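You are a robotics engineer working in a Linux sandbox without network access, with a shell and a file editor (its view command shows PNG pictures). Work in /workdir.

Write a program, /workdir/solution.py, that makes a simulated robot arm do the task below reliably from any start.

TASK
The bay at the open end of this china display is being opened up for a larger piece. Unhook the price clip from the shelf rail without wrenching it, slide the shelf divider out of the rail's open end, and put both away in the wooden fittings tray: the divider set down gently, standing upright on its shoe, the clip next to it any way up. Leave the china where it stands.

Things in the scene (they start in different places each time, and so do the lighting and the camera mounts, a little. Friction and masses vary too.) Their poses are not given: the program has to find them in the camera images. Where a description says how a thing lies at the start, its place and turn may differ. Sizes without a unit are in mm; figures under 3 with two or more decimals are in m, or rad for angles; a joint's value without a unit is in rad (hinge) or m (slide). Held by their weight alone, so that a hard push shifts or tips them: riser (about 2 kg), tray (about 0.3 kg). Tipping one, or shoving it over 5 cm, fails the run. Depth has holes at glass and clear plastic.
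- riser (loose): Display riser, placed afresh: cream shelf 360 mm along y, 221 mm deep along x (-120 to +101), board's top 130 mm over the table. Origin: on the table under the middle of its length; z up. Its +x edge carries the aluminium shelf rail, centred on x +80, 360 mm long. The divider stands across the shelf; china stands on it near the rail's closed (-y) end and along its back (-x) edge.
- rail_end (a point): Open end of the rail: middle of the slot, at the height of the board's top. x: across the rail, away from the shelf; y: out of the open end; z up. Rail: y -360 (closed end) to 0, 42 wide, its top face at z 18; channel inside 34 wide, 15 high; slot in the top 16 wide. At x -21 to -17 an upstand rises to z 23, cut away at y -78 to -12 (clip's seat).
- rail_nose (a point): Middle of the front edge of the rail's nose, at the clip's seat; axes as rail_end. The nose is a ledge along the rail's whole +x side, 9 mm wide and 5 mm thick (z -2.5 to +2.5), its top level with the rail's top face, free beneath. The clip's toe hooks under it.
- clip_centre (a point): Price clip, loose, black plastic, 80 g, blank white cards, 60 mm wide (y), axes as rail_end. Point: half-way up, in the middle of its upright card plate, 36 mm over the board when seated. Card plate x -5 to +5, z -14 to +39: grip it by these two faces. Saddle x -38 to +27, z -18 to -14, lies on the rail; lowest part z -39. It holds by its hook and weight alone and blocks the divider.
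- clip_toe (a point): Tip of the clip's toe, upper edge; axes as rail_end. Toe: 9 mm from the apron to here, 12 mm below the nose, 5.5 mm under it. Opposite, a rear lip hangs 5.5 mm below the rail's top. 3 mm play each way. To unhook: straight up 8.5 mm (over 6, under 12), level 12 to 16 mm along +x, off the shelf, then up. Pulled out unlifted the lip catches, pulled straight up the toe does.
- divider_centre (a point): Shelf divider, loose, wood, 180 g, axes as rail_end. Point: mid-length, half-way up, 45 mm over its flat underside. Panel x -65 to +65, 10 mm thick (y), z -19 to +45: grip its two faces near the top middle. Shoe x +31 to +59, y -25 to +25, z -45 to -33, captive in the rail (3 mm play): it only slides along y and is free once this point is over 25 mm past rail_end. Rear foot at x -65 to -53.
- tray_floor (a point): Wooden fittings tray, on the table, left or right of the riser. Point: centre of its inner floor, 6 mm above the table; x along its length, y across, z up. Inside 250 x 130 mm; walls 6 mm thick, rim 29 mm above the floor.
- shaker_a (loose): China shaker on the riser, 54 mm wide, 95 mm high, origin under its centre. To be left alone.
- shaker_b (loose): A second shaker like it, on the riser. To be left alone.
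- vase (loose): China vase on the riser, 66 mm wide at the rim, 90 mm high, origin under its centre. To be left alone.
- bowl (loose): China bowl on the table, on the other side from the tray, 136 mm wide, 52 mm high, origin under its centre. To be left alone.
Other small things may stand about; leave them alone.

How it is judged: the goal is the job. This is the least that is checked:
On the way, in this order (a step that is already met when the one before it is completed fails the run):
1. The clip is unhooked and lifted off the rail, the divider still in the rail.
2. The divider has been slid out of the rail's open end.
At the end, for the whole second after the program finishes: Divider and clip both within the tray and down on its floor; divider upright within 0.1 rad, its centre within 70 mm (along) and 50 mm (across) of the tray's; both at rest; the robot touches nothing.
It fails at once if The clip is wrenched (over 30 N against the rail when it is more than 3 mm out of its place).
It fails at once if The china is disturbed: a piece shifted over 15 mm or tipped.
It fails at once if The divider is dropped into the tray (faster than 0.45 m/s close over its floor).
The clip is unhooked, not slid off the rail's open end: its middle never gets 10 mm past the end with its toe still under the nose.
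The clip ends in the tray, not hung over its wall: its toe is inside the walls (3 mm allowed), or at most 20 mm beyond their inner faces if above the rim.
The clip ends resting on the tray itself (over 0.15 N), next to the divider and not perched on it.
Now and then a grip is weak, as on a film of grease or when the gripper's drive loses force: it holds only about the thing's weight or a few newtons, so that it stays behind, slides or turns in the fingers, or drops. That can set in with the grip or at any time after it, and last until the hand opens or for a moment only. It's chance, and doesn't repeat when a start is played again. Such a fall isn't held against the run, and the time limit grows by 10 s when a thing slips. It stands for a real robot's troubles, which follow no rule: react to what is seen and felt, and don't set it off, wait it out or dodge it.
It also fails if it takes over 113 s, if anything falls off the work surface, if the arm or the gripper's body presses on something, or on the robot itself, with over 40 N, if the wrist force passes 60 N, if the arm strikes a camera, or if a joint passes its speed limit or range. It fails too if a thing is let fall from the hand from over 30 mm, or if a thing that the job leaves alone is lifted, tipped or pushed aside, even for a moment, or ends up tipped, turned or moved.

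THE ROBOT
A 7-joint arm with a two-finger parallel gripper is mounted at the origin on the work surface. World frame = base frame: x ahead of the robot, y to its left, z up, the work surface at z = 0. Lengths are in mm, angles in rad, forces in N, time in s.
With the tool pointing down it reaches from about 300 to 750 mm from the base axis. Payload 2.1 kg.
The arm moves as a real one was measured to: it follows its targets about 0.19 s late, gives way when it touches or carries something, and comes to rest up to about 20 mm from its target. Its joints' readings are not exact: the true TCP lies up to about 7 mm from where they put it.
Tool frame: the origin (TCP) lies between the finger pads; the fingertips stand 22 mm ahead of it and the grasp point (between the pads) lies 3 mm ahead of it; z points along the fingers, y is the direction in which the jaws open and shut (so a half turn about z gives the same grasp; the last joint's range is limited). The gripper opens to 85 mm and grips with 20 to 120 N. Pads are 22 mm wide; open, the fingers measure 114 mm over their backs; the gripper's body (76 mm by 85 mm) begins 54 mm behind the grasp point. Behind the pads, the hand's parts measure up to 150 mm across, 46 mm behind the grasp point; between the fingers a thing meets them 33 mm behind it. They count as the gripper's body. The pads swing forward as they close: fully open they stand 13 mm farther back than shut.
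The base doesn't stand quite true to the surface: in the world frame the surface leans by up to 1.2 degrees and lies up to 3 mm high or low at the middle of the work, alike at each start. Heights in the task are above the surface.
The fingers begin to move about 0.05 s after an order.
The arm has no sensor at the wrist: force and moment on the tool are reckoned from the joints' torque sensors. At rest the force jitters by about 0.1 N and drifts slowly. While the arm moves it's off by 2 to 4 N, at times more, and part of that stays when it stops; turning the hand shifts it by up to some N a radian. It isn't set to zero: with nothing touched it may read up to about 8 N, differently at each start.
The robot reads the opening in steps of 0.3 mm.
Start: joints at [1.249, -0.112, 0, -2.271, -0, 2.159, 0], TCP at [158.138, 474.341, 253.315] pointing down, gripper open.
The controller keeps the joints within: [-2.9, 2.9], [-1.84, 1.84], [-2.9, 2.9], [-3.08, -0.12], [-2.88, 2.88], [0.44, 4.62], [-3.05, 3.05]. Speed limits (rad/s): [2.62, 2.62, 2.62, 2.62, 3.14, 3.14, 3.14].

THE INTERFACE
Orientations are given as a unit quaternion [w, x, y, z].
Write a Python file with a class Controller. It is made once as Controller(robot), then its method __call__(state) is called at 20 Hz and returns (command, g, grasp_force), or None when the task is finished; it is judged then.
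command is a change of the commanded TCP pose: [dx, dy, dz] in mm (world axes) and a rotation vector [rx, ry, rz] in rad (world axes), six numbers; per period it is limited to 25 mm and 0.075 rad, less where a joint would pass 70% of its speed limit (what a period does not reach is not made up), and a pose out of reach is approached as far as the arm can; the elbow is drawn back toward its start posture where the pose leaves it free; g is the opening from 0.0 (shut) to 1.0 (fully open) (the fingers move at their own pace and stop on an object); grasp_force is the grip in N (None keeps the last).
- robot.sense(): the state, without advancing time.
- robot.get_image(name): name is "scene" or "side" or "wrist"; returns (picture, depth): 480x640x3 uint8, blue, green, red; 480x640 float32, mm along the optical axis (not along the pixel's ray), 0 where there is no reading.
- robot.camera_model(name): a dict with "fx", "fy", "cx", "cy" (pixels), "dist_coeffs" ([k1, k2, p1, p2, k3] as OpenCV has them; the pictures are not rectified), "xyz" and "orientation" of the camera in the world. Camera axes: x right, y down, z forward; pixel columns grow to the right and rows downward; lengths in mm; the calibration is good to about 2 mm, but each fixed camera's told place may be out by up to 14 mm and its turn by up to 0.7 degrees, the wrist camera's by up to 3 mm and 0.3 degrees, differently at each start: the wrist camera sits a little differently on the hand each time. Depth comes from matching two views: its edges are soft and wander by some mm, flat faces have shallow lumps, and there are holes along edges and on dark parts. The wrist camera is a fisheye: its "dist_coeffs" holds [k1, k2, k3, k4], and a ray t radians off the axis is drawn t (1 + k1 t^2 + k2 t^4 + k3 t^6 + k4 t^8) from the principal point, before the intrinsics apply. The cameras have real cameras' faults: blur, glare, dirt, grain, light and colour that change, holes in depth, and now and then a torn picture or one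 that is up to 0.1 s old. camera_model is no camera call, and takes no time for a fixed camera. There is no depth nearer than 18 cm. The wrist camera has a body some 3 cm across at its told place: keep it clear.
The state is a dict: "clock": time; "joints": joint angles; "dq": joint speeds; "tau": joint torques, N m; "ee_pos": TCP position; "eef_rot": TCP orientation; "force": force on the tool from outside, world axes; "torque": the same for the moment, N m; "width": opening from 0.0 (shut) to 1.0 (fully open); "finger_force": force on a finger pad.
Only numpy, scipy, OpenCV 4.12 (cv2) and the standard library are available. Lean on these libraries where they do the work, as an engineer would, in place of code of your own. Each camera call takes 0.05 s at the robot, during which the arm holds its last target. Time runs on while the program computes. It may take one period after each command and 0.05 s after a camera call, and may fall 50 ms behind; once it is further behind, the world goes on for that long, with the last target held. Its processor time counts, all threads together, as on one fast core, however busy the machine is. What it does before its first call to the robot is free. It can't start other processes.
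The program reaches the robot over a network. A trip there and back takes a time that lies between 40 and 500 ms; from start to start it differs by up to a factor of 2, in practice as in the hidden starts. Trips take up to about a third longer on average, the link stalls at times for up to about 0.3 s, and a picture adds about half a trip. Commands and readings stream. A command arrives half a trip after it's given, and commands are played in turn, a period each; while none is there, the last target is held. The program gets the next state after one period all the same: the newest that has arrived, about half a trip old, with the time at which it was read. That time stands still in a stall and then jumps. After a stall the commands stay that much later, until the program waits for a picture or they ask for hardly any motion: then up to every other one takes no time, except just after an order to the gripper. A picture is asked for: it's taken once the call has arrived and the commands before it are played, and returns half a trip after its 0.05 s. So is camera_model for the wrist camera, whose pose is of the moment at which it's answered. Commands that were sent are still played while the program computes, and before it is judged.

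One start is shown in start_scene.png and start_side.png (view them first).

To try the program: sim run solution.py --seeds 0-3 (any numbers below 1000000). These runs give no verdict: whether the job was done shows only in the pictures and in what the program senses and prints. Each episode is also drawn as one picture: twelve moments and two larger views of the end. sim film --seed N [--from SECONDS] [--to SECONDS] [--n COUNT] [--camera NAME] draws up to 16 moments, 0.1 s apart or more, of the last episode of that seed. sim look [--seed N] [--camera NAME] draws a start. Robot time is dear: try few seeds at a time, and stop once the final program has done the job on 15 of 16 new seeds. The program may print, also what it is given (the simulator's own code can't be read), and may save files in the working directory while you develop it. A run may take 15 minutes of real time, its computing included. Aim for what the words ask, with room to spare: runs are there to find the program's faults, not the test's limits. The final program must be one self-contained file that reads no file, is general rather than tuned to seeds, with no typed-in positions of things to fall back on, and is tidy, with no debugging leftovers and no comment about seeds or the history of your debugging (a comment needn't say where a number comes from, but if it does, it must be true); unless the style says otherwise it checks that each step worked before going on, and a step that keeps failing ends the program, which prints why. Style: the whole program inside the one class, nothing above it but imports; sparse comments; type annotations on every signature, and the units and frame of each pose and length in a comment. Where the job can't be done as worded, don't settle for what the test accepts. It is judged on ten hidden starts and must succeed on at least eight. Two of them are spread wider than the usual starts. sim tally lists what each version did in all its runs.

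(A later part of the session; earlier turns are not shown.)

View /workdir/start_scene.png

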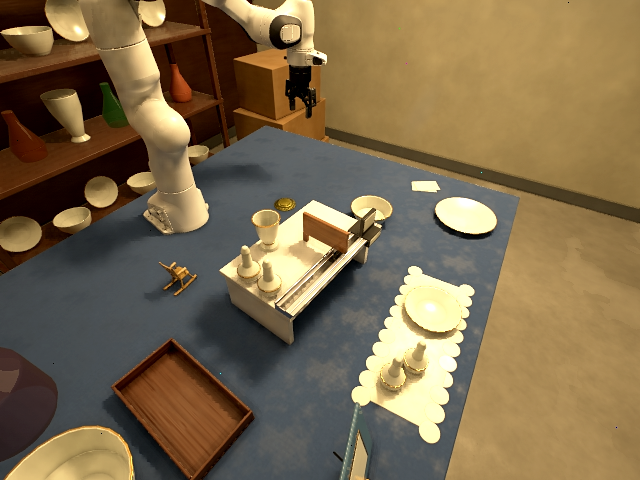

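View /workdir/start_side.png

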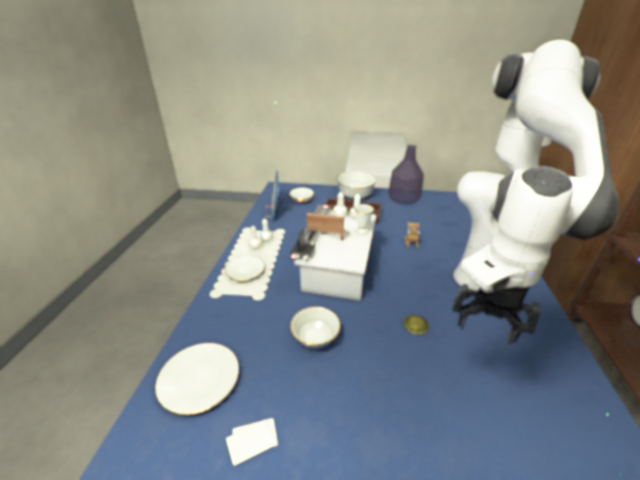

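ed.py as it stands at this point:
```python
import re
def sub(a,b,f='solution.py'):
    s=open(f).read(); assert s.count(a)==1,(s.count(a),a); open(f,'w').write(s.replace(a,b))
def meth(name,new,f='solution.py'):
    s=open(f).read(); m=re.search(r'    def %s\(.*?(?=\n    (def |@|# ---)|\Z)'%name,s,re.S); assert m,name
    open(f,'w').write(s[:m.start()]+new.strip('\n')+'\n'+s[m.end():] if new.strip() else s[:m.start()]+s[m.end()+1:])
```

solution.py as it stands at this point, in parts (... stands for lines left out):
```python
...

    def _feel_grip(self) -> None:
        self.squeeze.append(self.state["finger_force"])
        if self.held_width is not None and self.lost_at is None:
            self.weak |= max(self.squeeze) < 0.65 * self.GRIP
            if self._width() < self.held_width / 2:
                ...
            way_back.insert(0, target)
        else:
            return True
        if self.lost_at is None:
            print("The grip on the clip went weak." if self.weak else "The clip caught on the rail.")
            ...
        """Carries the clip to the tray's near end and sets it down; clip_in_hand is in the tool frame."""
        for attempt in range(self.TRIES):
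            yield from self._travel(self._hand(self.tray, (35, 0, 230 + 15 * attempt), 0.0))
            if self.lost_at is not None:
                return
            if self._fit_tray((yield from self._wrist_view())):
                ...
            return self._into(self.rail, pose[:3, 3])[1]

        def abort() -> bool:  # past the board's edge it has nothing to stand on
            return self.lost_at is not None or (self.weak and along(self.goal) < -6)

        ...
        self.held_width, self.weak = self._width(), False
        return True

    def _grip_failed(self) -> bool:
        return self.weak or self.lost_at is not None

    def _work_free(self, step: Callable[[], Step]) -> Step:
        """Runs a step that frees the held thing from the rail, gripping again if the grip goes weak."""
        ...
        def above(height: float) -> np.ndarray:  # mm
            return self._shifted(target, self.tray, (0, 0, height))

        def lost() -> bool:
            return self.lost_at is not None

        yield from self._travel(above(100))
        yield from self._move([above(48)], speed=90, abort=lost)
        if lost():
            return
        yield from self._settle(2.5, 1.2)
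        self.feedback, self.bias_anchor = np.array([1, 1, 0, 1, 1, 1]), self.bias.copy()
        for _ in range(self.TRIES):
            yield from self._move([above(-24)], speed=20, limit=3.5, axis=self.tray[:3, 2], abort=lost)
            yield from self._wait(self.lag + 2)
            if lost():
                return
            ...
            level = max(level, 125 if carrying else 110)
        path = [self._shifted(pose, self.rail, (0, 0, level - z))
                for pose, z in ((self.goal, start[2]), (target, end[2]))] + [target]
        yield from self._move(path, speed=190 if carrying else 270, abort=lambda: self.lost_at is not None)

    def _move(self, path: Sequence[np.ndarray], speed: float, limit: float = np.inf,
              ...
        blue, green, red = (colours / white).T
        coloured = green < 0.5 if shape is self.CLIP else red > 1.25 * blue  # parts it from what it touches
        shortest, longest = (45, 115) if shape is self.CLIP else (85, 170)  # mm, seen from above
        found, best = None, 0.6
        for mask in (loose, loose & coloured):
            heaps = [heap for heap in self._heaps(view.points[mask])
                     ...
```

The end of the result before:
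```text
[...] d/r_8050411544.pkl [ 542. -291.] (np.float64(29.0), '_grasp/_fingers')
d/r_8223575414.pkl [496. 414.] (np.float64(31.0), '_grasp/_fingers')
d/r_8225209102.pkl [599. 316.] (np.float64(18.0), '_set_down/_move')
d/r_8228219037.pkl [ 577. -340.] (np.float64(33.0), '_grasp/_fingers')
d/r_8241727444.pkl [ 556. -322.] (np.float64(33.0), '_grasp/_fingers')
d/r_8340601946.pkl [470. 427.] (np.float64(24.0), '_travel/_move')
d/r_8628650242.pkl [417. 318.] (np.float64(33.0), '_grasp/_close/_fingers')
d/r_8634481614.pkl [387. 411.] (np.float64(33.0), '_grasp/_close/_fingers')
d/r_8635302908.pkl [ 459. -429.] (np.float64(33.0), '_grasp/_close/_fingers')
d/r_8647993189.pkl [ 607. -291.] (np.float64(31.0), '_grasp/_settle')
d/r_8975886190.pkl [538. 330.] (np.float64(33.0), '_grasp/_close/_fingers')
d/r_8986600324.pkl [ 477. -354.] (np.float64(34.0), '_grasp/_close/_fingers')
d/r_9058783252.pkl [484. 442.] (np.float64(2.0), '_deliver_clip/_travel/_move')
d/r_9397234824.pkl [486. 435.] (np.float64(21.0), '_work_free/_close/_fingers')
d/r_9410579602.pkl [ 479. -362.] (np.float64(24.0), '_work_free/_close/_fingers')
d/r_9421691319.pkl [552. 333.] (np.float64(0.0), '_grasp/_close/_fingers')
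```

```bash
cd /workdir; python3 - <<'E'
from ed import *
sub("found, best = None, 0.6","found, best = None, 0.65")
sub("""    def _grip_failed(self) -> bool:
        return self.weak or self.lost_at is not None
""","""    def _lost(self) -> bool:
        return self.lost_at is not None

    def _grip_failed(self) -> bool:
        return self.weak or self._lost()
""")
sub("""        def lost() -> bool:
            return self.lost_at is not None

""","")
s=open('solution.py').read()
s=s.replace("abort=lambda: self.lost_at is not None","abort=self._lost").replace("abort=lost","abort=self._lost").replace("if lost():","if self._lost():")
a=s.index("    def _lost(self)");b=s.index("    def _grip_failed")
f=lambda t:t.replace("self.lost_at is not None","self._lost()").replace("self.lost_at is None","not self._lost()")
s=f(s[:a])+s[a:b]+f(s[b:])
open('solution.py','w').write(s)
E
awk 'length>120{print FILENAME": "FNR": "length}' solution.py; sed -n 1,470p solution.py
```

```bash
cd /workdir; sed -n 470,860p solution.py
```

```text
solution.py: 120: 121
solution.py: 436: 122
solution.py: 440: 121
from collections import deque
from itertools import product
from types import SimpleNamespace
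from typing import Any, Callable, Generator, Optional, Sequence

import cv2
import numpy as np
from scipy import ndimage
from scipy.optimize import least_squares
from scipy.spatial import ConvexHull
from scipy.spatial.transform import Rotation


class Controller:
    """Unhooks the price clip, slides the divider out of the rail and puts both in the tray.

    Units are mm, rad, N and s unless noted. A pose is a 4x4 matrix in the world frame
    unless noted. A twist is [dx, dy, dz (mm), rotation vector (rad)] along world axes.
    The rail, tray, clip and divider frames are the task's rail_end, tray_floor,
    clip_centre and divider_centre. Steps are generators that yield once a period.
    """

    Step = Generator[None, None, Any]
    PERIOD = 0.05  # s
    STROKE = 85.0  # mm, full opening
    GRIP = 60.0  # N
    TRIES = 4

    # Shapes as boxes [low corner, high corner], mm, each in the thing's own frame.
    CLIP = np.array([[[-5, -30, -14], [5, 30, 39]], [[-38, -30, -18], [27, 30, -14]],
                     [[-38, -30, -23.5], [-34, 30, -18]], [[23.5, -30, -39], [27, 30, -18]],
                     [[14.5, -30, -39], [23.5, 30, -35]]])
    DIVIDER = np.array([[[-65, -5, -19], [65, 5, 45]], [[31, -25, -45], [59, 25, -33]],
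                        [[-65, -5, -45], [-53, 5, -19]], [[39, -5, -33], [51, 5, -19]]], float)
    RISER = np.array([[[-200, -360, -130], [21, 0, 0]], [[-21, -360, 0], [30, 0, 18]]], float)
    TRAY = np.array([[[-131, -71, -6], [131, 71, 0]],
                     [[-131, -71, 0], [-125, 71, 29]], [[125, -71, 0], [131, 71, 29]],
                     [[-131, -71, 0], [131, -65, 29]], [[-131, 65, 0], [131, 71, 29]]], float)
    # The riser's outline edges [from, to], mm in the rail frame, counter-clockwise from above.
    RISER_EDGES = np.array([[[30, -340, 18], [30, -90, 18]], [[-45, 0, 0], [-192, 0, 0]],
                            [[-200, -8, 0], [-200, -200, 0]]], float)
    BOARD_HEIGHT, FLOOR_HEIGHT = 130.0, 6.0  # mm over the table
    RAIL_END = np.array([85.0, 180, 0])  # mm from the middle of the riser's top, nose included
    CLIP_SEAT = (10.0, -45.0, 36.0)  # mm, rail frame
    CLIP_HOLD = (0.0, 0.0, 19.0)  # mm, TCP in the clip frame
    DIVIDER_HOLD = (7.0, 0.0, 25.0)  # mm, TCP in the divider frame, toward the shoe's weight
    CLIP_WEIGHT, DIVIDER_WEIGHT = 0.8, 1.8  # N
    CRUISE = 205.0  # mm, TCP over the board: a carried thing clears the china

    # Arm: links as (a mm, d mm, alpha), then a spring and friction model fitted to its motion.
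    LINKS = ((0, 333, 0), (0, 0, -np.pi / 2), (0, 316, np.pi / 2), (82.5, 0, np.pi / 2),
             (-82.5, 384, -np.pi / 2), (0, 0, np.pi / 2), (88, 0, np.pi / 2))
    FLANGE = 107.0  # mm along the last joint's axis
    WRIST = (0.0, 0.0, -258.4)  # mm, origin of the last joint in the tool frame
    STRETCH = 700.0  # mm, most that is asked from shoulder to wrist
    JOINT_SPRING = np.diag([40.0, 30, 50, 25, 35, 25, 10])  # N m / rad
    FLANGE_SPRING = np.diag([400.0, 400, 400, 15, 15, 15])  # N / m, N m / rad
    FRICTION = np.array([0.4, 0.95, 0.4, 0.65, 0.6, 0.5, 0.25])  # N m
    TO_SI = np.array([1e-3, 1e-3, 1e-3, 1, 1, 1])  # twist to m and rad
    LEVER = np.array([1, 1, 1, 150, 150, 150])  # twist to mm, a turn counted at 150 mm

    def __init__(self, robot: Any) -> None:
        self.robot = robot
        self.lenses = {name: robot.camera_model(name) for name in ("scene", "side", "wrist")}
        self.state = robot.sense()
        self.mount = np.linalg.inv(self._tcp()) @ self._told_pose("wrist")  # camera in the tool frame
        self.rays = {name: self._rays(lens) for name, lens in self.lenses.items()}
        self.goal = self._tcp()  # where the TCP should be
        self.sent = self._tcp()  # sum of the commands so far
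        self.trail = deque([self.goal] * 40, maxlen=40)  # past goals, newest first
        self.lag = 10.0  # periods from a goal to its reading
        self.bias = np.array([0, 0, 4.5, 0, 0, 0])  # twist that cancels the steady error, at first the arm's sag
        self.bias_anchor: Optional[np.ndarray] = None  # the bias when a contact began
        self.feedback = np.ones(6)  # which axes are corrected
        self.lean = np.zeros(7)  # share of each joint's friction that is fed forward
        self.load = 0.0  # N, carried weight
        self.opening = self.STROKE  # mm
        self.held_width: Optional[float] = None  # mm, opening at which a thing was gripped
        self.lost_at: Optional[np.ndarray] = None  # TCP pose when it left the fingers
        self.squeeze = deque([0.0], maxlen=3)  # N, latest finger forces
        self.weak = False  # the present grip has been felt to lose force
        self.rail = self.tray = np.eye(4)
        self.scenery = np.zeros((0, 3))  # mm, world: depth points of the latest search
        self.job = self._job()

    def __call__(self, state: dict) -> Optional[tuple[np.ndarray, float, float]]:
        self.state = state
        self._feel_grip()
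        try:
            next(self.job)
        except StopIteration:
            return None
        except RuntimeError as reason:
            print(f"Stopped: {reason}")
            return None
        return self._servo(), self.opening / self.STROKE, self.GRIP

    def _feel_grip(self) -> None:
        self.squeeze.append(self.state["finger_force"])
        if self.held_width is not None and not self._lost():
            self.weak |= max(self.squeeze) < 0.65 * self.GRIP
            if self._width() < self.held_width / 2:
                self.lost_at, self.load = self._tcp(), 0.0

    # ---------------------------------------------------------------- the job

    def _job(self) -> Step:
        self._survey()
        clip, divider_y = yield from self._inspect_rail()
        clip = yield from self._stow_clip(clip)
        yield from self._stow_divider(divider_y, clip)
        print("Done: the divider and the clip are in the tray.")

    def _survey(self) -> None:
        """Finds the riser and the tray roughly, with the fixed cameras."""
        for _ in range(self.TRIES):
            clouds = []
            for name in ("scene", "side"):
                points = self._look(name).points
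                points = points[(points[:, 0] > 170) & (np.abs(points[:, 1]) < 650) & (np.hypot(*points[:, :2].T) < 920)]
                table = self._level(np.eye(4), points[np.abs(points[:, 2]) < 45])
                clouds.append(np.c_[points[:, :2], self._into(table, points)[:, 2]])
            both = np.vstack(clouds)
            board, riser_cover = self._match(both[np.abs(both[:, 2] - 138) < 22], self._riser_stamp,
                                             np.arange(-0.8, 0.8, 0.04), 8.0)
            trays = [self._match(cloud[np.abs(cloud[:, 2] - 32) < 14], self._tray_stamp,
                                 np.arange(-1.56, 1.57, 0.06), 7.0) for cloud in clouds]
            tray, tray_cover = max(trays, key=lambda match: match[1])
            if riser_cover > 0.25 and tray_cover > 0.15:
                self.rail = board @ self._pose(self.RAIL_END + (0, 0, self.BOARD_HEIGHT))
                self.tray = tray @ self._pose((0, 0, self.FLOOR_HEIGHT))
                return
        raise RuntimeError("the fixed cameras do not show the riser and the tray")

    def _inspect_rail(self) -> Step:
        """Returns the clip's pose and the divider's y (mm, rail frame)."""
        self.opening = 45.0
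        for attempt in range(self.TRIES):
            yield from self._travel(self._hand(self.rail, (-40, -12, 175 + 10 * attempt), np.pi / 2))
            view = yield from self._wrist_view()
            if self._fit_riser(view):
                clip = self._confirm(self.CLIP, view, self.rail @ self._pose(self.CLIP_SEAT))
                divider_y = self._find_divider_y(view)
                if clip is not None and divider_y is not None:
                    return clip, divider_y
        raise RuntimeError("the wrist camera does not show the rail with its clip and divider")

    def _stow_clip(self, clip: np.ndarray) -> Step:
        """Takes the clip from its pose to the tray and returns its pose there."""
        for _ in range(self.TRIES):
            if self._on_rail(clip):
                grasp = self._hand(self.rail, self._into(self.rail, self._at(clip, self.CLIP_HOLD)), np.pi / 2)
                held = (yield from self._grasp(grasp, 10.0)) and (yield from self._work_free(self._unhook))
            else:
                grasp, width = self._clear_grasp(self.CLIP, clip, self._clip_holds(clip))
                held = (yield from self._grasp(grasp, width)) and (yield from self._lift(self.CLIP_WEIGHT))
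            in_hand = np.linalg.inv(grasp) @ clip
            if held:
                yield from self._deliver_clip(in_hand)
            left_at = yield from self._release()
            clip = yield from self._search(self.CLIP, left_at @ in_hand)
            if self._in_tray(self.CLIP, clip) and self._divider_spot(clip)[1] > 5:
                return clip
            print("The clip is not in its place in the tray: taking it again.")
        raise RuntimeError("the clip could not be put in the tray")

    def _unhook(self) -> Step:
        """Up, out and up again; True if the clip came off the rail in a sound grip, else it is put back."""
        seat = self.goal
        self.load = self.CLIP_WEIGHT
        way_back, free = [seat], True
        for offset, speed in (((0, 0, 8.5), 18), ((14, 0, 8.5), 18), ((14, 0, 38), 35)):  # mm, rail axes; mm/s
            target = self._shifted(seat, self.rail, offset)
            free = yield from self._move([target], speed, limit=12, abort=self._grip_failed)
            if free:
                yield from self._settle(1.5 if speed < 20 else 5.0, 1.2)
                free = np.linalg.norm(self._twist(self._tcp(), target)[:3]) < (4.0 if speed < 20 else 8.0)
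            if not free or self._grip_failed():
                break
            way_back.insert(0, target)
        else:
            return True
        if not self._lost():
            print("The grip on the clip went weak." if self.weak else "The clip caught on the rail.")
            for pose in way_back:
                if not (yield from self._move([pose], speed=20, limit=7)):
                    self.weak = False  # it has shifted in the fingers: gripping again blindly will not do
                    break
            yield from self._wait(self.lag)
            yield from self._unload()
        return False

    def _deliver_clip(self, clip_in_hand: np.ndarray) -> Step:
        """Carries the clip to the tray's near end and sets it down; clip_in_hand is in the tool frame."""
        for attempt in range(self.TRIES):
            yield from self._travel(self._hand(self.tray, (35, 0, 230 + 15 * attempt), 0.0))
            if self._lost():
                return
            if self._fit_tray((yield from self._wrist_view())):
                break
        else:
            raise RuntimeError("the wrist camera does not show the tray")
        yaw = 0.0
        if self.held_width > 30:  # held by its sides: jaws along the tray, camera away from the riser
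            yaw = np.copysign(np.pi / 2, self._into(self.tray, self.rail[:3, 3])[1])
        corners = self._at(self._hand(np.eye(4), (0, 0, 0), yaw) @ clip_in_hand, self._corners(self.CLIP))
        low, high = corners.min(0), corners.max(0)  # mm from the TCP, tray axes
        x = -125 + max(17 - low[0], 62 * abs(np.sin(yaw)))
        ys = np.arange(-30.0, 31.0)
        room = np.min([65 + low[1] + ys, 65 - high[1] - ys, self._riser_room(np.full_like(ys, x), ys)], axis=0)
        yield from self._set_down(self._hand(self.tray, (x, ys[room.argmax()], -low[2]), yaw))

    def _stow_divider(self, divider_y: float, clip: np.ndarray) -> Step:
        """Takes the divider from divider_y (mm, rail frame) to the tray, beside the clip's pose."""
        divider = yield from self._search(self.DIVIDER, self.rail @ self._pose((-45, divider_y, 45)))
        for _ in range(self.TRIES):
            if divider[:3, 2] @ self.rail[:3, 2] < 0.85:
                raise RuntimeError("the divider has fallen over and cannot be gripped by its faces")
            if self._in_rail(divider):
                divider = self.rail @ self._pose(self._into(self.rail, divider[:3, 3]))
                grasp = self._hand(divider, self.DIVIDER_HOLD, 0.0)
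                held = (yield from self._grasp(grasp, 10.0)) and (yield from self._work_free(self._slide_out))
            else:
                holds = [(self._hand(divider, self.DIVIDER_HOLD, 0.0), 10.0)]
                grasp, width = self._clear_grasp(self.DIVIDER, divider, holds)
                held = (yield from self._grasp(grasp, width)) and (yield from self._lift(self.DIVIDER_WEIGHT))
            in_hand = np.linalg.inv(grasp) @ divider
            if held:
                turn = 0.0 if in_hand[0, 0] > 0 else np.pi
                spot = self.tray @ self._pose((*self._divider_spot(clip, turn)[0], 45), turn)
                yield from self._set_down(spot @ np.linalg.inv(in_hand))
            left_at = yield from self._release()
            divider = yield from self._search(self.DIVIDER, left_at @ in_hand)
            x, y, _ = self._into(self.tray, divider[:3, 3])
            upright = divider[:3, 2] @ self.tray[:3, 2] > np.cos(0.1)
            if upright and self._in_tray(self.DIVIDER, divider) and abs(x) < 65 and abs(y) < 45:
                return
            print("The divider is not standing in the tray: taking it again.")
        raise RuntimeError("the divider could not be put in the tray")

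    def _slide_out(self) -> Step:
        """True if the divider came out of the rail's open end in the fingers, else it is left standing."""
        def along(pose: np.ndarray) -> float:  # mm past the rail's end
            return self._into(self.rail, pose[:3, 3])[1]

        def abort() -> bool:  # past the board's edge it has nothing to stand on
            return self._lost() or (self.weak and along(self.goal) < -6)

        start = self.goal
        self.load = self.DIVIDER_WEIGHT
        free = True
        for run, speed in ((8, 20), (42 - along(start), 65)):  # mm, mm/s
            target = self._shifted(start, self.rail, (0, run, 1.5))
            free = free and (yield from self._move([target], speed, limit=10, abort=abort))
        if free:
            yield from self._settle(6.0, 1.0)
            free = along(self._tcp()) > 32
        if not free and not self._lost():
            print("The grip on the divider went weak." if self.weak else "The divider stuck in the rail.")
            yield from self._wait(self.lag)
            stop = min(along(self._tcp()), -20) - along(start)
            yield from self._move([self._shifted(start, self.rail, (0, stop, 1.5))], speed=30, limit=12)
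            yield from self._move([self._shifted(self.goal, self.rail, (0, 0, -1.5))], speed=20)
            self.load = 0.0
            yield from self._settle(2.0, 0.5)
            if along(self._tcp()) > 0:
                raise RuntimeError("the divider is jammed in the rail's end")
        return free and not self._lost()

    # ---------------------------------------------------------------- handling

    def _grasp(self, grasp: np.ndarray, width: float) -> Step:
        """Comes down to the TCP pose grasp; True if the fingers shut on a thing of width (mm)."""
        self.opening = self._approach_opening(width)
        yield from self._travel(grasp @ self._pose((0, 0, -60)))
        yield from self._settle(3.0, 1.2)
        if not (yield from self._move([grasp], speed=60, limit=9)):
            print("The fingers met something on the way down.")
            return False
        yield from self._settle(1.5, 1.2)
        return (yield from self._close(width))

    def _approach_opening(self, width: float) -> float:
        """The opening (mm) with which to come down over a thing of width (mm)."""
        return min(width + 26, self.STROKE)

    def _close(self, width: float) -> Step:
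        """Shuts the fingers where they are; True if they met a thing of width (mm)."""
        self.feedback = np.zeros(6)
        yield from self._fingers(0.0)
        self._adopt_pose()
        self.feedback, self.bias_anchor = np.ones(6), self.bias.copy()
        if abs(self._width() - width) > 3 + 0.1 * width:
            print(f"The fingers shut to {self._width():.1f} mm instead of {width:.0f} mm.")
            return False
        self.held_width, self.weak = self._width(), False
        return True

    def _lost(self) -> bool:
        return self.lost_at is not None

    def _grip_failed(self) -> bool:
        return self.weak or self._lost()

    def _work_free(self, step: Callable[[], Step]) -> Step:
        """Runs a step that frees the held thing from the rail, gripping again if the grip goes weak."""
        for _ in range(self.TRIES):
            if (yield from step()):
                self.bias_anchor = None
                return True
            if self._lost() or not self.weak:
                break
            width, self.held_width = self.held_width, None
            yield from self._fingers(self._width() + 14)
            if not (yield from self._close(width)):
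                break
        return False

    def _lift(self, weight: float) -> Step:
        """Lifts a thing of weight (N) that stands free; True if it came along, else it is put back."""
        start = self.goal
        self.load, self.bias_anchor = weight, None
        if (yield from self._move([start @ self._pose((0, 0, -50))], speed=50, limit=12, abort=self._grip_failed)):
            return True
        if not self._lost():
            yield from self._move([start], speed=40)
            yield from self._settle(3.0, 0.5)
        return False

    def _set_down(self, target: np.ndarray) -> Step:
        """Brings the held thing down until it is felt to stand; target is the TCP pose expected then."""
        def above(height: float) -> np.ndarray:  # mm
            return self._shifted(target, self.tray, (0, 0, height))

        yield from self._travel(above(100))
        yield from self._move([above(48)], speed=90, abort=self._lost)
        if self._lost():
            return
        yield from self._settle(2.5, 1.2)
        self.feedback, self.bias_anchor = np.array([1, 1, 0, 1, 1, 1]), self.bias.copy()
        for _ in range(self.TRIES):
            yield from self._move([above(-24)], speed=20, limit=3.5, axis=self.tray[:3, 2], abort=self._lost)
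            yield from self._wait(self.lag + 2)
            if self._lost():
                return
            if self._twist(self.goal, self._tcp())[:3] @ self.tray[:3, 2] > 6:  # the hand is being held up
                break
        else:
            raise RuntimeError("the tray's floor was not felt")
        yield from self._unload()

    def _unload(self) -> Step:
        """Takes the arm's push off a thing that has been brought to stand."""
        self.load, self.feedback = 0.0, np.zeros(6)
        yield from self._move([self._tcp()], speed=40)
        yield from self._wait(4)

    def _release(self) -> Step:
        """Opens and backs off; returns the TCP pose at which the thing was left."""
        lost = self._lost()
        if lost:
            print("The thing slipped out of the fingers.")
        left_at = self.lost_at if lost else self._tcp()
        self.held_width, self.lost_at, self.load = None, None, 0.0
        if not lost:
            yield from self._fingers(min(self._width() + 22, self.STROKE))
        self.feedback, self.bias_anchor = np.ones(6), None
        if self.goal[2, 3] < self.rail[2, 3] + 150:
            yield from self._move([self._shifted(self.goal, self.rail, (0, 0, 60))], speed=110)
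        return left_at

    def _fingers(self, opening: float) -> Step:
        """Sets the opening (mm) and waits until the fingers have moved and come to rest."""
        self.opening = opening
        start, recent = self._width(), deque(maxlen=4)
        for _ in range(50):
            clock = self.state["clock"]
            yield
            if self.state["clock"] > clock:
                recent.append(self._width())
            if len(recent) == 4 and abs(recent[-1] - start) > 3 and np.ptp(recent) < 0.5:
                return

    def _search(self, shape: np.ndarray, guess: np.ndarray) -> Step:
        """Looks for the clip or the divider, first at the pose guess, and returns its pose."""
        self.opening = max(self.opening, 36.0)
        on_rail, on_tray = self._into(self.rail, guess[:3, 3]), self._into(self.tray, guess[:3, 3])
        off_riser = self._box_distance(on_rail[None, :2], self.RISER[..., :2])[0]
        off_tray = self._box_distance(on_tray[None, :2], self.TRAY[..., :2])[0]
        for attempt, aside in enumerate((0, 0, 60, -60)):  # mm
            if off_tray < 15:
                y = min(on_tray[1] + 30, 35) if shape is self.DIVIDER else 0
                hand = self._hand(self.tray, (60, y + aside, 230 + 20 * attempt), 0.0)
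            else:
                hand = self._hand(self.rail, (on_rail[0] + 45, on_rail[1] + 40 + aside, 185 + 15 * attempt), 0.0)
            yield from self._travel(hand)
            view = yield from self._wrist_view()
            self.scenery = view.points[view.sharp]
            if off_riser < min(15, off_tray):
                self._fit_riser(view)
            elif off_tray < 130:
                self._fit_tray(view)
            for locate in (self._confirm, self._find):
                pose = locate(shape, view, guess)
                if pose is not None:
                    return pose
        raise RuntimeError(f"the {'clip' if shape is self.CLIP else 'divider'} is nowhere to be seen")

    def _clip_holds(self, clip: np.ndarray) -> list[tuple[np.ndarray, float]]:
        """TCP poses and widths (mm) at which a clip that lies any way up can be gripped from above."""
        up = self.tray[:3, 2]
        floor = (self._at(clip, self._corners(self.CLIP)) @ up).min()
        sides = (clip[:3, 1], self._at(clip, (0, 0, -6)), 60.0)
        if clip[:3, 2] @ up > 0.9:
            options = [(clip[:3, 0], self._at(clip, self.CLIP_HOLD), 10.0), sides]
        elif abs(clip[:3, 1] @ up) > 0.7:
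            options = [(clip[:3, 0], self._at(clip, (0, 0, 12)) + 10 * up, 10.0)]
        else:
            options = [sides]
        holds = []
        for jaw, point, width in options:
            point = point + up * max(0.0, floor + 28 - point @ up)  # fingertips 6 mm over its support
            yaw = np.arctan2(jaw @ self.tray[:3, 1], jaw @ self.tray[:3, 0]) + np.pi / 2
            holds.append((self._hand(self.tray, self._into(self.tray, point), yaw), width))
        return holds

    def _clear_grasp(self, shape: np.ndarray, pose: np.ndarray,
                     holds: list[tuple[np.ndarray, float]]) -> tuple[np.ndarray, float]:
        """The hold (TCP pose, width in mm), turned and tipped as needed, that leaves the hand room."""
        points = self.scenery[np.linalg.norm(self.scenery - pose[:3, 3], axis=1) < 280]
        points = np.vstack([self._thin(points, 5.0), self._at(self.tray, self._outline(self.TRAY[1:]))])
        if self._into(self.rail, pose[:3, 3])[2] < 0:  # beside the riser, whose china may be too near to have depth
            tops = np.array([[[-200, -360, z], [30, 0, z]] for z in (0, 95)])  # mm, rail frame
            points = np.vstack([points, self._at(self.rail, self._outline(tops))])
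        body = self._at(pose, self._outline(shape))
        points = points[(points[:, 2] > body[:, 2].min() + 9) & (self._box_distance(self._into(pose, points), shape) > 9)]
        choices = []
        for (hold, width), turn, tip, aside, lift in product(holds, (0, np.pi), (0, 0.25, -0.25, 0.5, -0.5),
                                                             (0, 14, -14), (0, 12, 24)):
            grasp = hold @ self._pose((0, 0, 0), turn) @ self._twisted(np.eye(4), np.array([aside, 0, -lift, 0, tip, 0]))
            x, y, z = self._into(grasp, body).T
            if ((np.abs(x) < 9) & (np.abs(y) < width / 2 + 6) & (z < 12)).sum() < 4 or z.min() < -32:
                continue  # too little of it between the pads, or it would meet the palm
            yaw, bearing = np.arctan2(grasp[1, 0], grasp[0, 0]), np.arctan2(grasp[1, 3], grasp[0, 3])
            reachable = np.allclose(self._within_reach(grasp), grasp) and np.hypot(*grasp[:2, 3]) > 250
            if max(abs(yaw), abs(yaw - bearing)) > 2.4 or not reachable:
                continue
            back = self._approach_opening(width) / 2 + 15
            hand = np.array([[[-12, -back, -400], [12, back, 22]], [[-20, -72, -400], [20, 72, -38]],
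                             [[-39, -43, -400], [39, 43, -50]], [[-92, -28, -400], [0, 12, -103]],
                             [[-55, -55, -400], [55, 55, -145]]])  # mm, tool frame, drawn out along the way in
            room = self._box_distance(self._into(grasp, points), hand).min()
            choices.append((min(room, 15) - 8 * abs(tip) - abs(yaw) - width / 30 - (abs(aside) + lift) / 4,
                            room, grasp, width))
        choices = [choice for choice in choices if choice[1] > 1]
        if not choices:
            raise RuntimeError("the hand has no room to pick up what was dropped")
        return max(choices, key=lambda choice: choice[0])[2:]

    def _divider_spot(self, clip: np.ndarray, turn: float = 0.0) -> tuple[np.ndarray, float]:
        """The roomiest place (mm, tray frame) for the divider, turned by turn, and its room (mm)."""
        spots = np.array(list(product(np.arange(-54.0, 55.0, 3), np.arange(-36.0, 37.0, 3))))
        outline = self._into(self.tray, self._at(clip, self._outline(self.CLIP)))
        fingers = [[[-8, -32, 0], [18, 32, 45]]]  # mm, divider frame
        footprint = np.vstack([self.DIVIDER, fingers])[..., :2]
        offsets = (outline[None, :, :2] - spots[:, None]) * np.cos(turn)
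        to_clip = self._box_distance(offsets.reshape(-1, 2), footprint).reshape(len(spots), -1).min(1)
        room = np.min([60 - np.abs(spots[:, 0]), 40 - np.abs(spots[:, 1]), to_clip,
                       self._riser_room(*spots.T)], axis=0)
        return spots[room.argmax()], float(room.max())
```

```text
        return spots[room.argmax()], float(room.max())

    def _riser_room(self, x: np.ndarray, y: np.ndarray) -> np.ndarray:
        """Room (mm) between the riser and the hand at x, y (mm, tray frame)."""
        points = self._into(self.rail, self._at(self.tray, np.c_[x, y, np.zeros_like(x)]))
        return self._box_distance(points[:, :2], self.RISER[..., :2]) - 72

    def _on_rail(self, clip: np.ndarray) -> bool:
        x, y, z = self._into(self.rail, clip[:3, 3]) - self.CLIP_SEAT
        return abs(x) < 25 and abs(y) < 45 and abs(z) < 15 and clip[:3, 2] @ self.rail[:3, 2] > 0.85

    def _in_rail(self, divider: np.ndarray) -> bool:
        x, y, z = self._into(self.rail, divider[:3, 3])
        return abs(x + 45) < 15 and y < 25 and abs(z - 45) < 12

    def _in_tray(self, shape: np.ndarray, pose: np.ndarray) -> bool:
        corners = self._into(self.tray, self._at(pose, self._corners(shape)))
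        return bool(np.all(np.abs(corners[:, :2]) < (129, 69)) and corners[:, 2].min() < 6)

    # ---------------------------------------------------------------- motion

    def _travel(self, target: np.ndarray) -> Step:
        """Moves to the TCP pose target, over the china if the way crosses the riser."""
        start, end = (self._into(self.rail, pose[:3, 3]) for pose in (self.goal, target))
        way = np.linspace(start, end, 30)
        china = np.array([[[-200, -360], [21, -135]], [[-200, -360], [-120, 0]]])  # mm, rail frame
        carrying = self.held_width is not None
        level = max(start[2], end[2])
        if np.linalg.norm((end - start)[:2]) > 90 and self._box_distance(way[:, :2], china).min() < 78:
            level = max(level, self.CRUISE if carrying else 160)
        elif np.linalg.norm((end - start)[:2]) > 90:
            level = max(level, 125 if carrying else 110)
        path = [self._shifted(pose, self.rail, (0, 0, level - z))
                for pose, z in ((self.goal, start[2]), (target, end[2]))] + [target]
        yield from self._move(path, speed=190 if carrying else 270, abort=self._lost)

    def _move(self, path: Sequence[np.ndarray], speed: float, limit: float = np.inf,
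              axis: Optional[np.ndarray] = None, abort: Optional[Callable[[], bool]] = None) -> Step:
        """Leads the goal through TCP poses at speed (mm/s), rounding the corners.

        Returns False if it stopped early: abort asked for it, or the force, along the
        world axis if one is given, changed by limit (N).
        """
        start = self.goal
        legs, begin = [], 0.0
        for a, b in zip([start, *path], path):
            twist = self._twist(a, b)
            cruise = max(np.linalg.norm(twist[:3]) / speed, np.linalg.norm(twist[3:]) / 1.1, 0.01)
            ramp = min(cruise, 0.25 + speed / 600)
            if legs:
                begin = legs[-1][1] + legs[-1][2] + legs[-1][3] - min(ramp, legs[-1][3])
            legs.append((twist, begin, cruise, ramp))
        forces = deque(maxlen=3)
        baseline = np.array(self.state["force"])
        for tick in range(1, int(np.ceil(sum(legs[-1][1:]) / self.PERIOD)) + 1):
            if abort is not None and abort():
                return False
            goal = start
            for twist, begin, cruise, ramp in legs:
                goal = self._twisted(goal, twist * self._progress(tick * self.PERIOD - begin, cruise, ramp))
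            self.goal = self._within_reach(goal)
            yield
            forces.append(self.state["force"])
            force = np.median(forces, axis=0)
            if axis is not None and tick <= self.lag + 3:
                baseline = force  # the reading shifts as the joints start to move
            change = np.linalg.norm(force - baseline) if axis is None else (force - baseline) @ axis
            if change > limit:
                return False
        return True

    def _within_reach(self, pose: np.ndarray) -> np.ndarray:
        """The TCP pose, drawn in toward the base as far as keeps the elbow bent."""
        wrist = self._at(pose, self.WRIST)
        radius = np.hypot(*wrist[:2])
        reach = self.LINKS[6][0] + np.sqrt(self.STRETCH ** 2 - (wrist[2] - self.LINKS[0][1]) ** 2)
        return self._shifted(pose, np.eye(4), np.r_[wrist[:2], 0] * min(0.0, reach / radius - 1))

    @staticmethod
    def _progress(time: float, cruise: float, ramp: float) -> float:
        """Share of a leg done at time, for a speed that rises and falls smoothly over ramp (all s)."""
        def run(t: float) -> float:
            u = min(max(t / ramp, 0.0), 1.0)
            return ramp * (u ** 3 - u ** 4 / 2) + max(t - ramp, 0.0)

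        return (run(time) - run(time - cruise)) / cruise

    def _wait(self, periods: float) -> Step:
        for _ in range(round(periods)):
            yield

    def _settle(self, tolerance: float, patience: float) -> Step:
        """Waits until the TCP is within tolerance (mm) of the goal, for at most patience (s) more than the lag."""
        for _ in range(round(self.lag + patience / self.PERIOD)):
            error = self._twist(self._tcp(), self.goal)
            if np.linalg.norm(error[:3]) < tolerance and np.linalg.norm(error[3:]) < 0.012 * tolerance:
                return
            yield

    def _adopt_pose(self) -> None:
        """Makes the present TCP pose the goal without changing the command."""
        self.bias = self.bias + self._twist(self._tcp(), self.goal)
        self.goal = self._tcp()
        self.trail.extend([self.goal] * self.trail.maxlen)

    def _servo(self) -> np.ndarray:
        """The twist to command: the goal, plus what friction, load and sag take away."""
        tcp = self._tcp()
        jacobian, flange = self._jacobians(tcp)
        to_joints = np.linalg.pinv(jacobian) * self.TO_SI
        advance = self._twist(self.trail[0], self.goal)
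        self.trail.appendleft(self.goal)

        trail = np.array(self.trail)
        errors = np.c_[trail[:, :3, 3] - tcp[:3, 3],
                       Rotation.from_matrix(trail[:, :3, :3] @ tcp[:3, :3].T).as_rotvec()]
        misses = np.linalg.norm(errors * self.LEVER, axis=1)
        late = round(self.lag)
        pace = np.linalg.norm((errors[late - 2] - errors[late + 2]) * self.LEVER) / (4 * self.PERIOD)
        if pace > 55:
            self.lag += 0.1 * (np.clip(misses.argmin(), 4, 24) - self.lag)
        # The nearest goal of about the right age, so that lateness is not taken for error.
        error = errors[late - 3 + misses[late - 3:late + 4].argmin()] * self.feedback * (pace < 100)
        error = np.clip(error * self.LEVER, -6, 6) / self.LEVER

        self.bias = self.bias + error * 0.5 / self.lag
        centre, span = (0.0, 25) if self.bias_anchor is None else (self.bias_anchor, 7)
        self.bias = centre + np.clip((self.bias - centre) * self.LEVER, -span, span) / self.LEVER
        self.lean = np.clip(self.lean + to_joints @ (advance / 0.0015 + error / 0.025), -1, 1)

        torque = self.FRICTION * self.lean + jacobian[2] * self.load
        spring = self.JOINT_SPRING + flange.T @ self.FLANGE_SPRING @ flange
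        give = jacobian @ np.linalg.solve(spring, torque) / self.TO_SI
        command = self._twist(self.sent, self._twisted(self.goal, self.bias + give))
        command /= max(1.0, np.linalg.norm(command[:3]) / 24, np.linalg.norm(command[3:]) / 0.072)
        self.sent = self._twisted(self.sent, command)
        return command

    def _jacobians(self, tcp: np.ndarray) -> tuple[np.ndarray, np.ndarray]:
        """Jacobians (m, rad; world axes) at the TCP pose and at the flange."""
        link, links = np.eye(4), []
        for (a, d, alpha), angle in zip(self.LINKS, self.state["joints"]):
            ca, sa, c, s = np.cos(alpha), np.sin(alpha), np.cos(angle), np.sin(angle)
            link = link @ [[c, -s, 0, a], [s * ca, c * ca, -sa, -d * sa], [s * sa, c * sa, ca, d * ca], [0, 0, 0, 1]]
            links.append(link)
        axes, origins = np.array(links)[:, :3, 2], np.array(links)[:, :3, 3]
        at_tcp, at_flange = (np.vstack([np.cross(axes, point - origins).T / 1000, axes.T])
                             for point in (tcp[:3, 3], self._at(link, (0, 0, self.FLANGE))))
        return at_tcp, at_flange

    # ---------------------------------------------------------------- vision

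    def _wrist_view(self) -> Step:
        """Lets the arm come to rest and returns a wrist view."""
        yield from self._wait(4)
        self.feedback = np.zeros(6)
        yield from self._wait(5)
        view = self._look("wrist")
        self.feedback = np.ones(6)
        self.trail.extend([self.goal] * self.trail.maxlen)
        return view

    def _look(self, name: str) -> SimpleNamespace:
        """A picture, its camera's pose, and its depth points (mm, world): their colours, and which are off edges."""
        picture, depth = self.robot.get_image(name)
        self.state = self.robot.sense()
        pose = self._tcp() @ self.mount if name == "wrist" else self._told_pose(name)
        seen = (depth > 0) & (depth < 1800)
        points = self._at(pose, self.rays[name][seen] * depth[seen, None])
        sharp = cv2.morphologyEx(depth, cv2.MORPH_GRADIENT, np.ones((3, 3), np.uint8)) < 10  # mm
        return SimpleNamespace(picture=picture, pose=pose, points=points, colours=picture[seen], sharp=sharp[seen])

    @staticmethod
    def _intrinsics(lens: dict) -> tuple[np.ndarray, np.ndarray]:
        matrix = np.array([[lens["fx"], 0, lens["cx"]], [0, lens["fy"], lens["cy"]], [0, 0, 1]])
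        return matrix, np.asarray(lens["dist_coeffs"], float)

    def _rays(self, lens: dict) -> np.ndarray:
        """Each pixel's ray in the camera frame, scaled to a depth of 1."""
        matrix, distortion = self._intrinsics(lens)
        pixels = np.dstack(np.meshgrid(np.arange(640.0), np.arange(480.0))).reshape(-1, 1, 2)
        undistort = cv2.fisheye.undistortPoints if len(distortion) == 4 else cv2.undistortPoints
        return np.dstack([undistort(pixels, matrix, distortion).reshape(480, 640, 2), np.ones((480, 640))])

    def _project(self, view: SimpleNamespace, points: np.ndarray) -> np.ndarray:
        """Pixel column and row of points (mm, world) in a wrist view."""
        local = self._into(view.pose, points).reshape(-1, 1, 3)
        pixels = cv2.fisheye.projectPoints(local, np.zeros(3), np.zeros(3), *self._intrinsics(self.lenses["wrist"]))[0]
        return pixels.reshape(*points.shape[:-1], 2)

    def _level(self, pose: np.ndarray, points: np.ndarray) -> np.ndarray:
        """The pose, raised and tilted onto the plane in which most points (mm, world) lie."""
        local = self._into(pose, points[::len(points) // 4000 + 1])
        if len(local) < 100:
            return pose
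        design = np.c_[local[:, :2], np.ones(len(local))]
        plane = np.array([0, 0, np.median(local[:, 2])])
        for scale in (8, 6, 4, 3, 2, 1.5, 1.5):  # mm
            weights = 1 / (1 + ((design @ plane - local[:, 2]) / scale) ** 2)
            plane = np.linalg.lstsq(design * weights[:, None], local[:, 2] * weights, rcond=None)[0]
        return pose @ self._twisted(np.eye(4), np.array([0, 0, plane[2], plane[1], -plane[0], 0]))

    @staticmethod
    def _riser_stamp(x: np.ndarray, y: np.ndarray) -> np.ndarray:
        """Weights at x, y (mm from the middle of the riser's top): for on it, against beside it."""
        outside = np.maximum(np.abs(x) - 115, np.abs(y) - 180)
        return (outside < 0) * 2.0 - (outside < 25)

    @staticmethod
    def _tray_stamp(x: np.ndarray, y: np.ndarray) -> np.ndarray:
        """Weights at x, y (mm, tray frame): for on the rim, against beside it."""
        off_rim = np.abs(np.maximum(np.abs(x) - 128, np.abs(y) - 68))
        return np.clip((9 - off_rim) / 6, -0.4, 1) * (off_rim < 28)

    def _match(self, points: np.ndarray, stamp: Callable[[np.ndarray, np.ndarray], np.ndarray],
               yaws: np.ndarray, cell: float) -> tuple[np.ndarray, float]:
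        """Level pose, in the frame of the points (mm), at which a stamp covers them best, and its cover."""
        if len(points) < 30:
            return np.eye(4), 0.0
        origin = points[:, :2].min(0) - 40
        index = np.round((points[:, :2] - origin) / cell).astype(int)
        grid = np.zeros(index.max(0) + int(40 / cell), np.float32)
        grid[tuple(index.T)] = 1
        reach = int(240 / cell)
        x, y = np.mgrid[-reach:reach + 1, -reach:reach + 1] * cell
        best = (np.eye(4), 0.0)
        for yaw in yaws:
            c, s = np.cos(yaw), np.sin(yaw)
            kernel = stamp(c * x + s * y, c * y - s * x).astype(np.float32)
            cover = cv2.filter2D(grid, -1, kernel / kernel.clip(0).sum(), borderType=cv2.BORDER_CONSTANT)
            peak = np.unravel_index(cover.argmax(), cover.shape)
            if cover[peak] > best[1]:
                best = (self._pose((*(origin + np.array(peak) * cell), 0), yaw), float(cover[peak]))
        return best

    def _snap(self, view: SimpleNamespace, shade: np.ndarray, pose: np.ndarray) -> tuple[np.ndarray, np.ndarray]:
        """Slides and turns the rail's pose until the riser's edges lie where the image shade falls outward.

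        Also returns the share of each edge that was seen there.
        """
        edges = self.RISER_EDGES
        samples = np.linspace(edges[:, 0], edges[:, 1], 30, axis=1).reshape(-1, 3)
        along = np.repeat(edges[:, 1] - edges[:, 0], 30, axis=0)
        normals = np.cross(along, (0, 0, 1)) / np.linalg.norm(along, axis=1, keepdims=True)
        offsets = np.arange(-20, 20.1, 0.25)  # mm
        pixels = self._project(view, self._at(pose, samples[:, None] + offsets[:, None] * normals[:, None]))
        profiles = cv2.remap(shade, pixels.astype(np.float32), None, cv2.INTER_LINEAR)
        fall = np.tanh(-ndimage.gaussian_filter1d(profiles, 4, order=1) / 0.05)
        pivot = samples.mean(0) * (1, 1, 0)
        effect = np.c_[normals[:, :2], np.cross(samples - pivot, normals)[:, 2] / 200]
        shift = np.zeros(3)  # mm along x, along y, and around at a radius of 200 mm
        for step in (1.0, 0.2):
            trials = shift + np.array(list(product(range(-8, 9), repeat=3))) * step
            index = np.clip(np.round((trials @ effect.T + 20) / 0.25).astype(int), 0, len(offsets) - 1)
            strength = fall[np.arange(len(samples)), index]
            best = strength.sum(1).argmax()
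            shift = trials[best]
        correction = self._pose(pivot + (*shift[:2], 0), shift[2] / 200) @ self._pose(-pivot)
        return pose @ correction, (strength[best] > 0.2).reshape(len(edges), -1).mean(1)

    def _fit_riser(self, view: SimpleNamespace) -> bool:
        """Refines the rail's pose from a wrist view; False if the riser is not seen well."""
        local = self._into(self.rail, view.points)
        near = self._box_distance(local[:, :2], self.RISER[..., :2]) < 60
        rail = self._level(self.rail, view.points[near & (np.abs(local[:, 2]) < 25) & (local[:, 0] < -30)])
        middle = rail @ self._pose(-self.RAIL_END)
        local = self._into(middle, view.points[near])
        rough, cover = self._match(local[(local[:, 2] > -6) & (local[:, 2] < 24)], self._riser_stamp,
                                   np.arange(-0.2, 0.21, 0.025), 4.0)
        shade = np.log(view.picture[..., 2].astype(np.float32) + 20)
        fits = [self._snap(view, shade, start) for start in (middle @ rough @ self._pose(self.RAIL_END), rail)]
        rail, (nose, end, back) = max(fits, key=lambda fit: fit[1].sum())
        if cover < 0.1 or end < 0.4 or nose + back < 0.8:
            return False
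        self.rail = rail
        return True

    def _fit_tray(self, view: SimpleNamespace) -> bool:
        """Refines the tray's pose from a wrist view; False if it is not seen well."""
        local = self._into(self.tray, view.points)
        distance = self._box_distance(local[:, :2], self.TRAY[:1, :, :2])
        around = (distance > 15) & (distance < 160) & (np.abs(local[:, 2] + self.FLOOR_HEIGHT) < 25)
        table = self._level(self.tray @ self._pose((0, 0, -self.FLOOR_HEIGHT)), view.points[around])
        tray = table @ self._pose((0, 0, self.FLOOR_HEIGHT))
        points, walls = self._thin(view.points[distance < 55], 2.5), self.TRAY[1:]
        local = self._into(tray, points)
        tray = tray @ self._match(local[np.abs(local[:, 2] - 25) < 10], self._tray_stamp,
                                  np.arange(-0.2, 0.21, 0.025), 4.0)[0]
        for band in (9, 5):  # mm
            on_walls = points[(self._box_distance(self._into(tray, points), walls) < band) & (local[:, 2] > 10)]
            if len(on_walls) < 200:
                return False
            tray = self._fit_shape(walls, on_walls, view, tray, (20, 20, 0.1, 0.0005, 0.0005, 0.1))
        local = self._into(tray, on_walls)
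        ends, sides = ((self._box_distance(local, pair) < 2).sum() for pair in (walls[:2], walls[2:]))
        if ends < 80 or sides < 150:
            return False
        self.tray = tray
        return True

    def _loose_points(self, view: SimpleNamespace, place: np.ndarray, radius: float) -> np.ndarray:
        """Mask of the points within radius of place (mm, world) that are not table, riser or tray."""
        loose = np.linalg.norm(view.points[:, :2] - place[:2], axis=1) < radius
        on_rail, on_tray = self._into(self.rail, view.points[loose]), self._into(self.tray, view.points[loose])
        at_tray = np.linalg.norm(on_tray, axis=1) < 200
        height = np.where(at_tray, on_tray[:, 2] + self.FLOOR_HEIGHT, on_rail[:, 2] + self.BOARD_HEIGHT)
        loose[loose] = ((height > 8) & (height < 250) & (self._box_distance(on_rail, self.RISER) > 6)
                        & (self._box_distance(on_tray, self.TRAY) > 5))
        return loose

    def _find_divider_y(self, view: SimpleNamespace) -> Optional[float]:
        """Where the divider stands along the rail (mm, rail frame)."""
        local = self._into(self.rail, view.points)
        local = local[np.all((local > (-110, -340, 28)) & (local < (20, -85, 95)), axis=1)]
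        cells = np.histogram2d(local[:, 1], local[:, 0], (np.arange(-340, -84, 5), np.arange(-110, 21, 5)))[0]
        length = 5 * ((cells[1:] + cells[:-1]) > 0).sum(1)  # mm of a straight wall across the shelf
        return -340.0 + 5 * length.argmax() if length.max() >= 80 else None

    def _confirm(self, shape: np.ndarray, view: SimpleNamespace, guess: np.ndarray) -> Optional[np.ndarray]:
        """Pose of the clip or the divider if it is about at the pose guess, or None."""
        points = view.points[self._loose_points(view, guess[:3, 3], 110)]
        points = self._thin(points[self._box_distance(self._into(guess, points), shape) < 14], 3.0)
        if len(points) < 40:
            return None
        pose = self._fit_shape(shape, points, view, guess, (10, 10, 1, 0.01, 0.01, 0.03))
        explained, refuted = self._evidence(shape, pose, view, points)
        return pose if explained > 0.6 and refuted < 0.15 else None

    def _find(self, shape: np.ndarray, view: SimpleNamespace, guess: np.ndarray) -> Optional[np.ndarray]:
        """Pose of the clip or the divider, lying any way within sight of the pose guess, or None."""
        loose = self._loose_points(view, guess[:3, 3], 300)
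        colours = view.colours.astype(float) + 5
        white = np.median(colours[colours.sum(1) >= np.percentile(colours.sum(1), 98)], axis=0)
        blue, green, red = (colours / white).T
        coloured = green < 0.5 if shape is self.CLIP else red > 1.25 * blue  # parts it from what it touches
        shortest, longest = (45, 115) if shape is self.CLIP else (85, 170)  # mm, seen from above
        found, best = None, 0.65
        for mask in (loose, loose & coloured):
            heaps = [heap for heap in self._heaps(view.points[mask])
                     if shortest < max(cv2.minAreaRect(heap[:, :2].astype(np.float32))[1]) < longest]
            for heap in sorted(heaps, key=lambda heap: np.linalg.norm(heap.mean(0)[:2] - guess[:2, 3]))[:5]:
                for start in self._resting_poses(shape, heap, view):
                    pose = self._fit_shape(shape, heap, view, start, (50, 50, 2, 0.04, 0.04, 1))
                    explained, refuted = self._evidence(shape, pose, view, heap)
                    score = explained - refuted - 0.01 * np.linalg.norm(self._twist(guess, pose)[3:])
                    sunk = self._into(self._support(heap.mean(0)), self._at(pose, self._corners(shape)))[:, 2].min()
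                    if score > best and sunk > -12:  # mm
                        found, best = pose, score
                if best > 0.8:
                    return found
        return found

    def _heaps(self, points: np.ndarray) -> list[np.ndarray]:
        """Points (mm, world), thinned and parted into connected heaps."""
        if len(points) == 0:
            return []
        points = self._thin(points, 3.0)
        index = ((points - points.min(0)) / 6).astype(int)
        grid = np.zeros(index.max(0) + 1, bool)
        grid[tuple(index.T)] = True
        labels = ndimage.label(grid, np.ones((3, 3, 3)))[0][tuple(index.T)]
        return [points[labels == label] for label in np.flatnonzero(np.bincount(labels) >= 100)]

    def _evidence(self, shape: np.ndarray, pose: np.ndarray, view: SimpleNamespace,
                  points: np.ndarray) -> tuple[float, float]:
        """Share of the points (mm, world) on the shape at a pose, and share of it the camera saw through."""
        distance = self._box_distance(self._into(pose, points), self._faces(shape, pose, view))
        eye = self._into(pose, view.pose[:3, 3])
        sights = self._into(pose, view.points[::3]) - eye
        ranges = np.linalg.norm(sights, axis=1)
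        toward = sights @ -eye > ranges * np.sqrt(max(eye @ eye - 90 ** 2, 0))
        crossings = (shape - eye) / (sights[toward] / ranges[toward, None] + 1e-9)[:, None, None]
        entry, leave = crossings.min(2).max(2), crossings.max(2).min(2)
        beyond = ranges[toward] - np.where(entry < leave, entry, np.inf).min(1)
        return float(np.mean(distance < 3)), float((beyond > 8).sum() / max((beyond > -8).sum(), 1))

    def _resting_poses(self, shape: np.ndarray, heap: np.ndarray, view: SimpleNamespace) -> list[np.ndarray]:
        """The few poses, lying flat or propped up, that come nearest to a heap of points (mm, world)."""
        support = self._support((heap.min(0) + heap.max(0)) / 2)
        corners = self._corners(shape)
        downs = np.vstack([ConvexHull(corners).equations[:, :3], np.eye(3), -np.eye(3)])
        starts = []
        for down in downs[np.unique(downs.round(1) + 0.0, axis=0, return_index=True)[1]]:
            lying = np.eye(4)
            lying[:3, :3] = Rotation.align_vectors([(0, 0, -1)], [down])[0].as_matrix()
            turned = self._at(lying, corners)
            lying[:3, 3] = -np.r_[(turned.min(0) + turned.max(0))[:2] / 2, turned[:, 2].min()]
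            starts += [support @ self._pose((0, 0, 0), yaw) @ lying for yaw in np.arange(0, 6.28, np.pi / 12)]
        sample = heap[::len(heap) // 120 + 1]
        starts.sort(key=lambda pose: self._box_distance(self._into(pose, sample),
                                                        self._faces(shape, pose, view)).mean())
```

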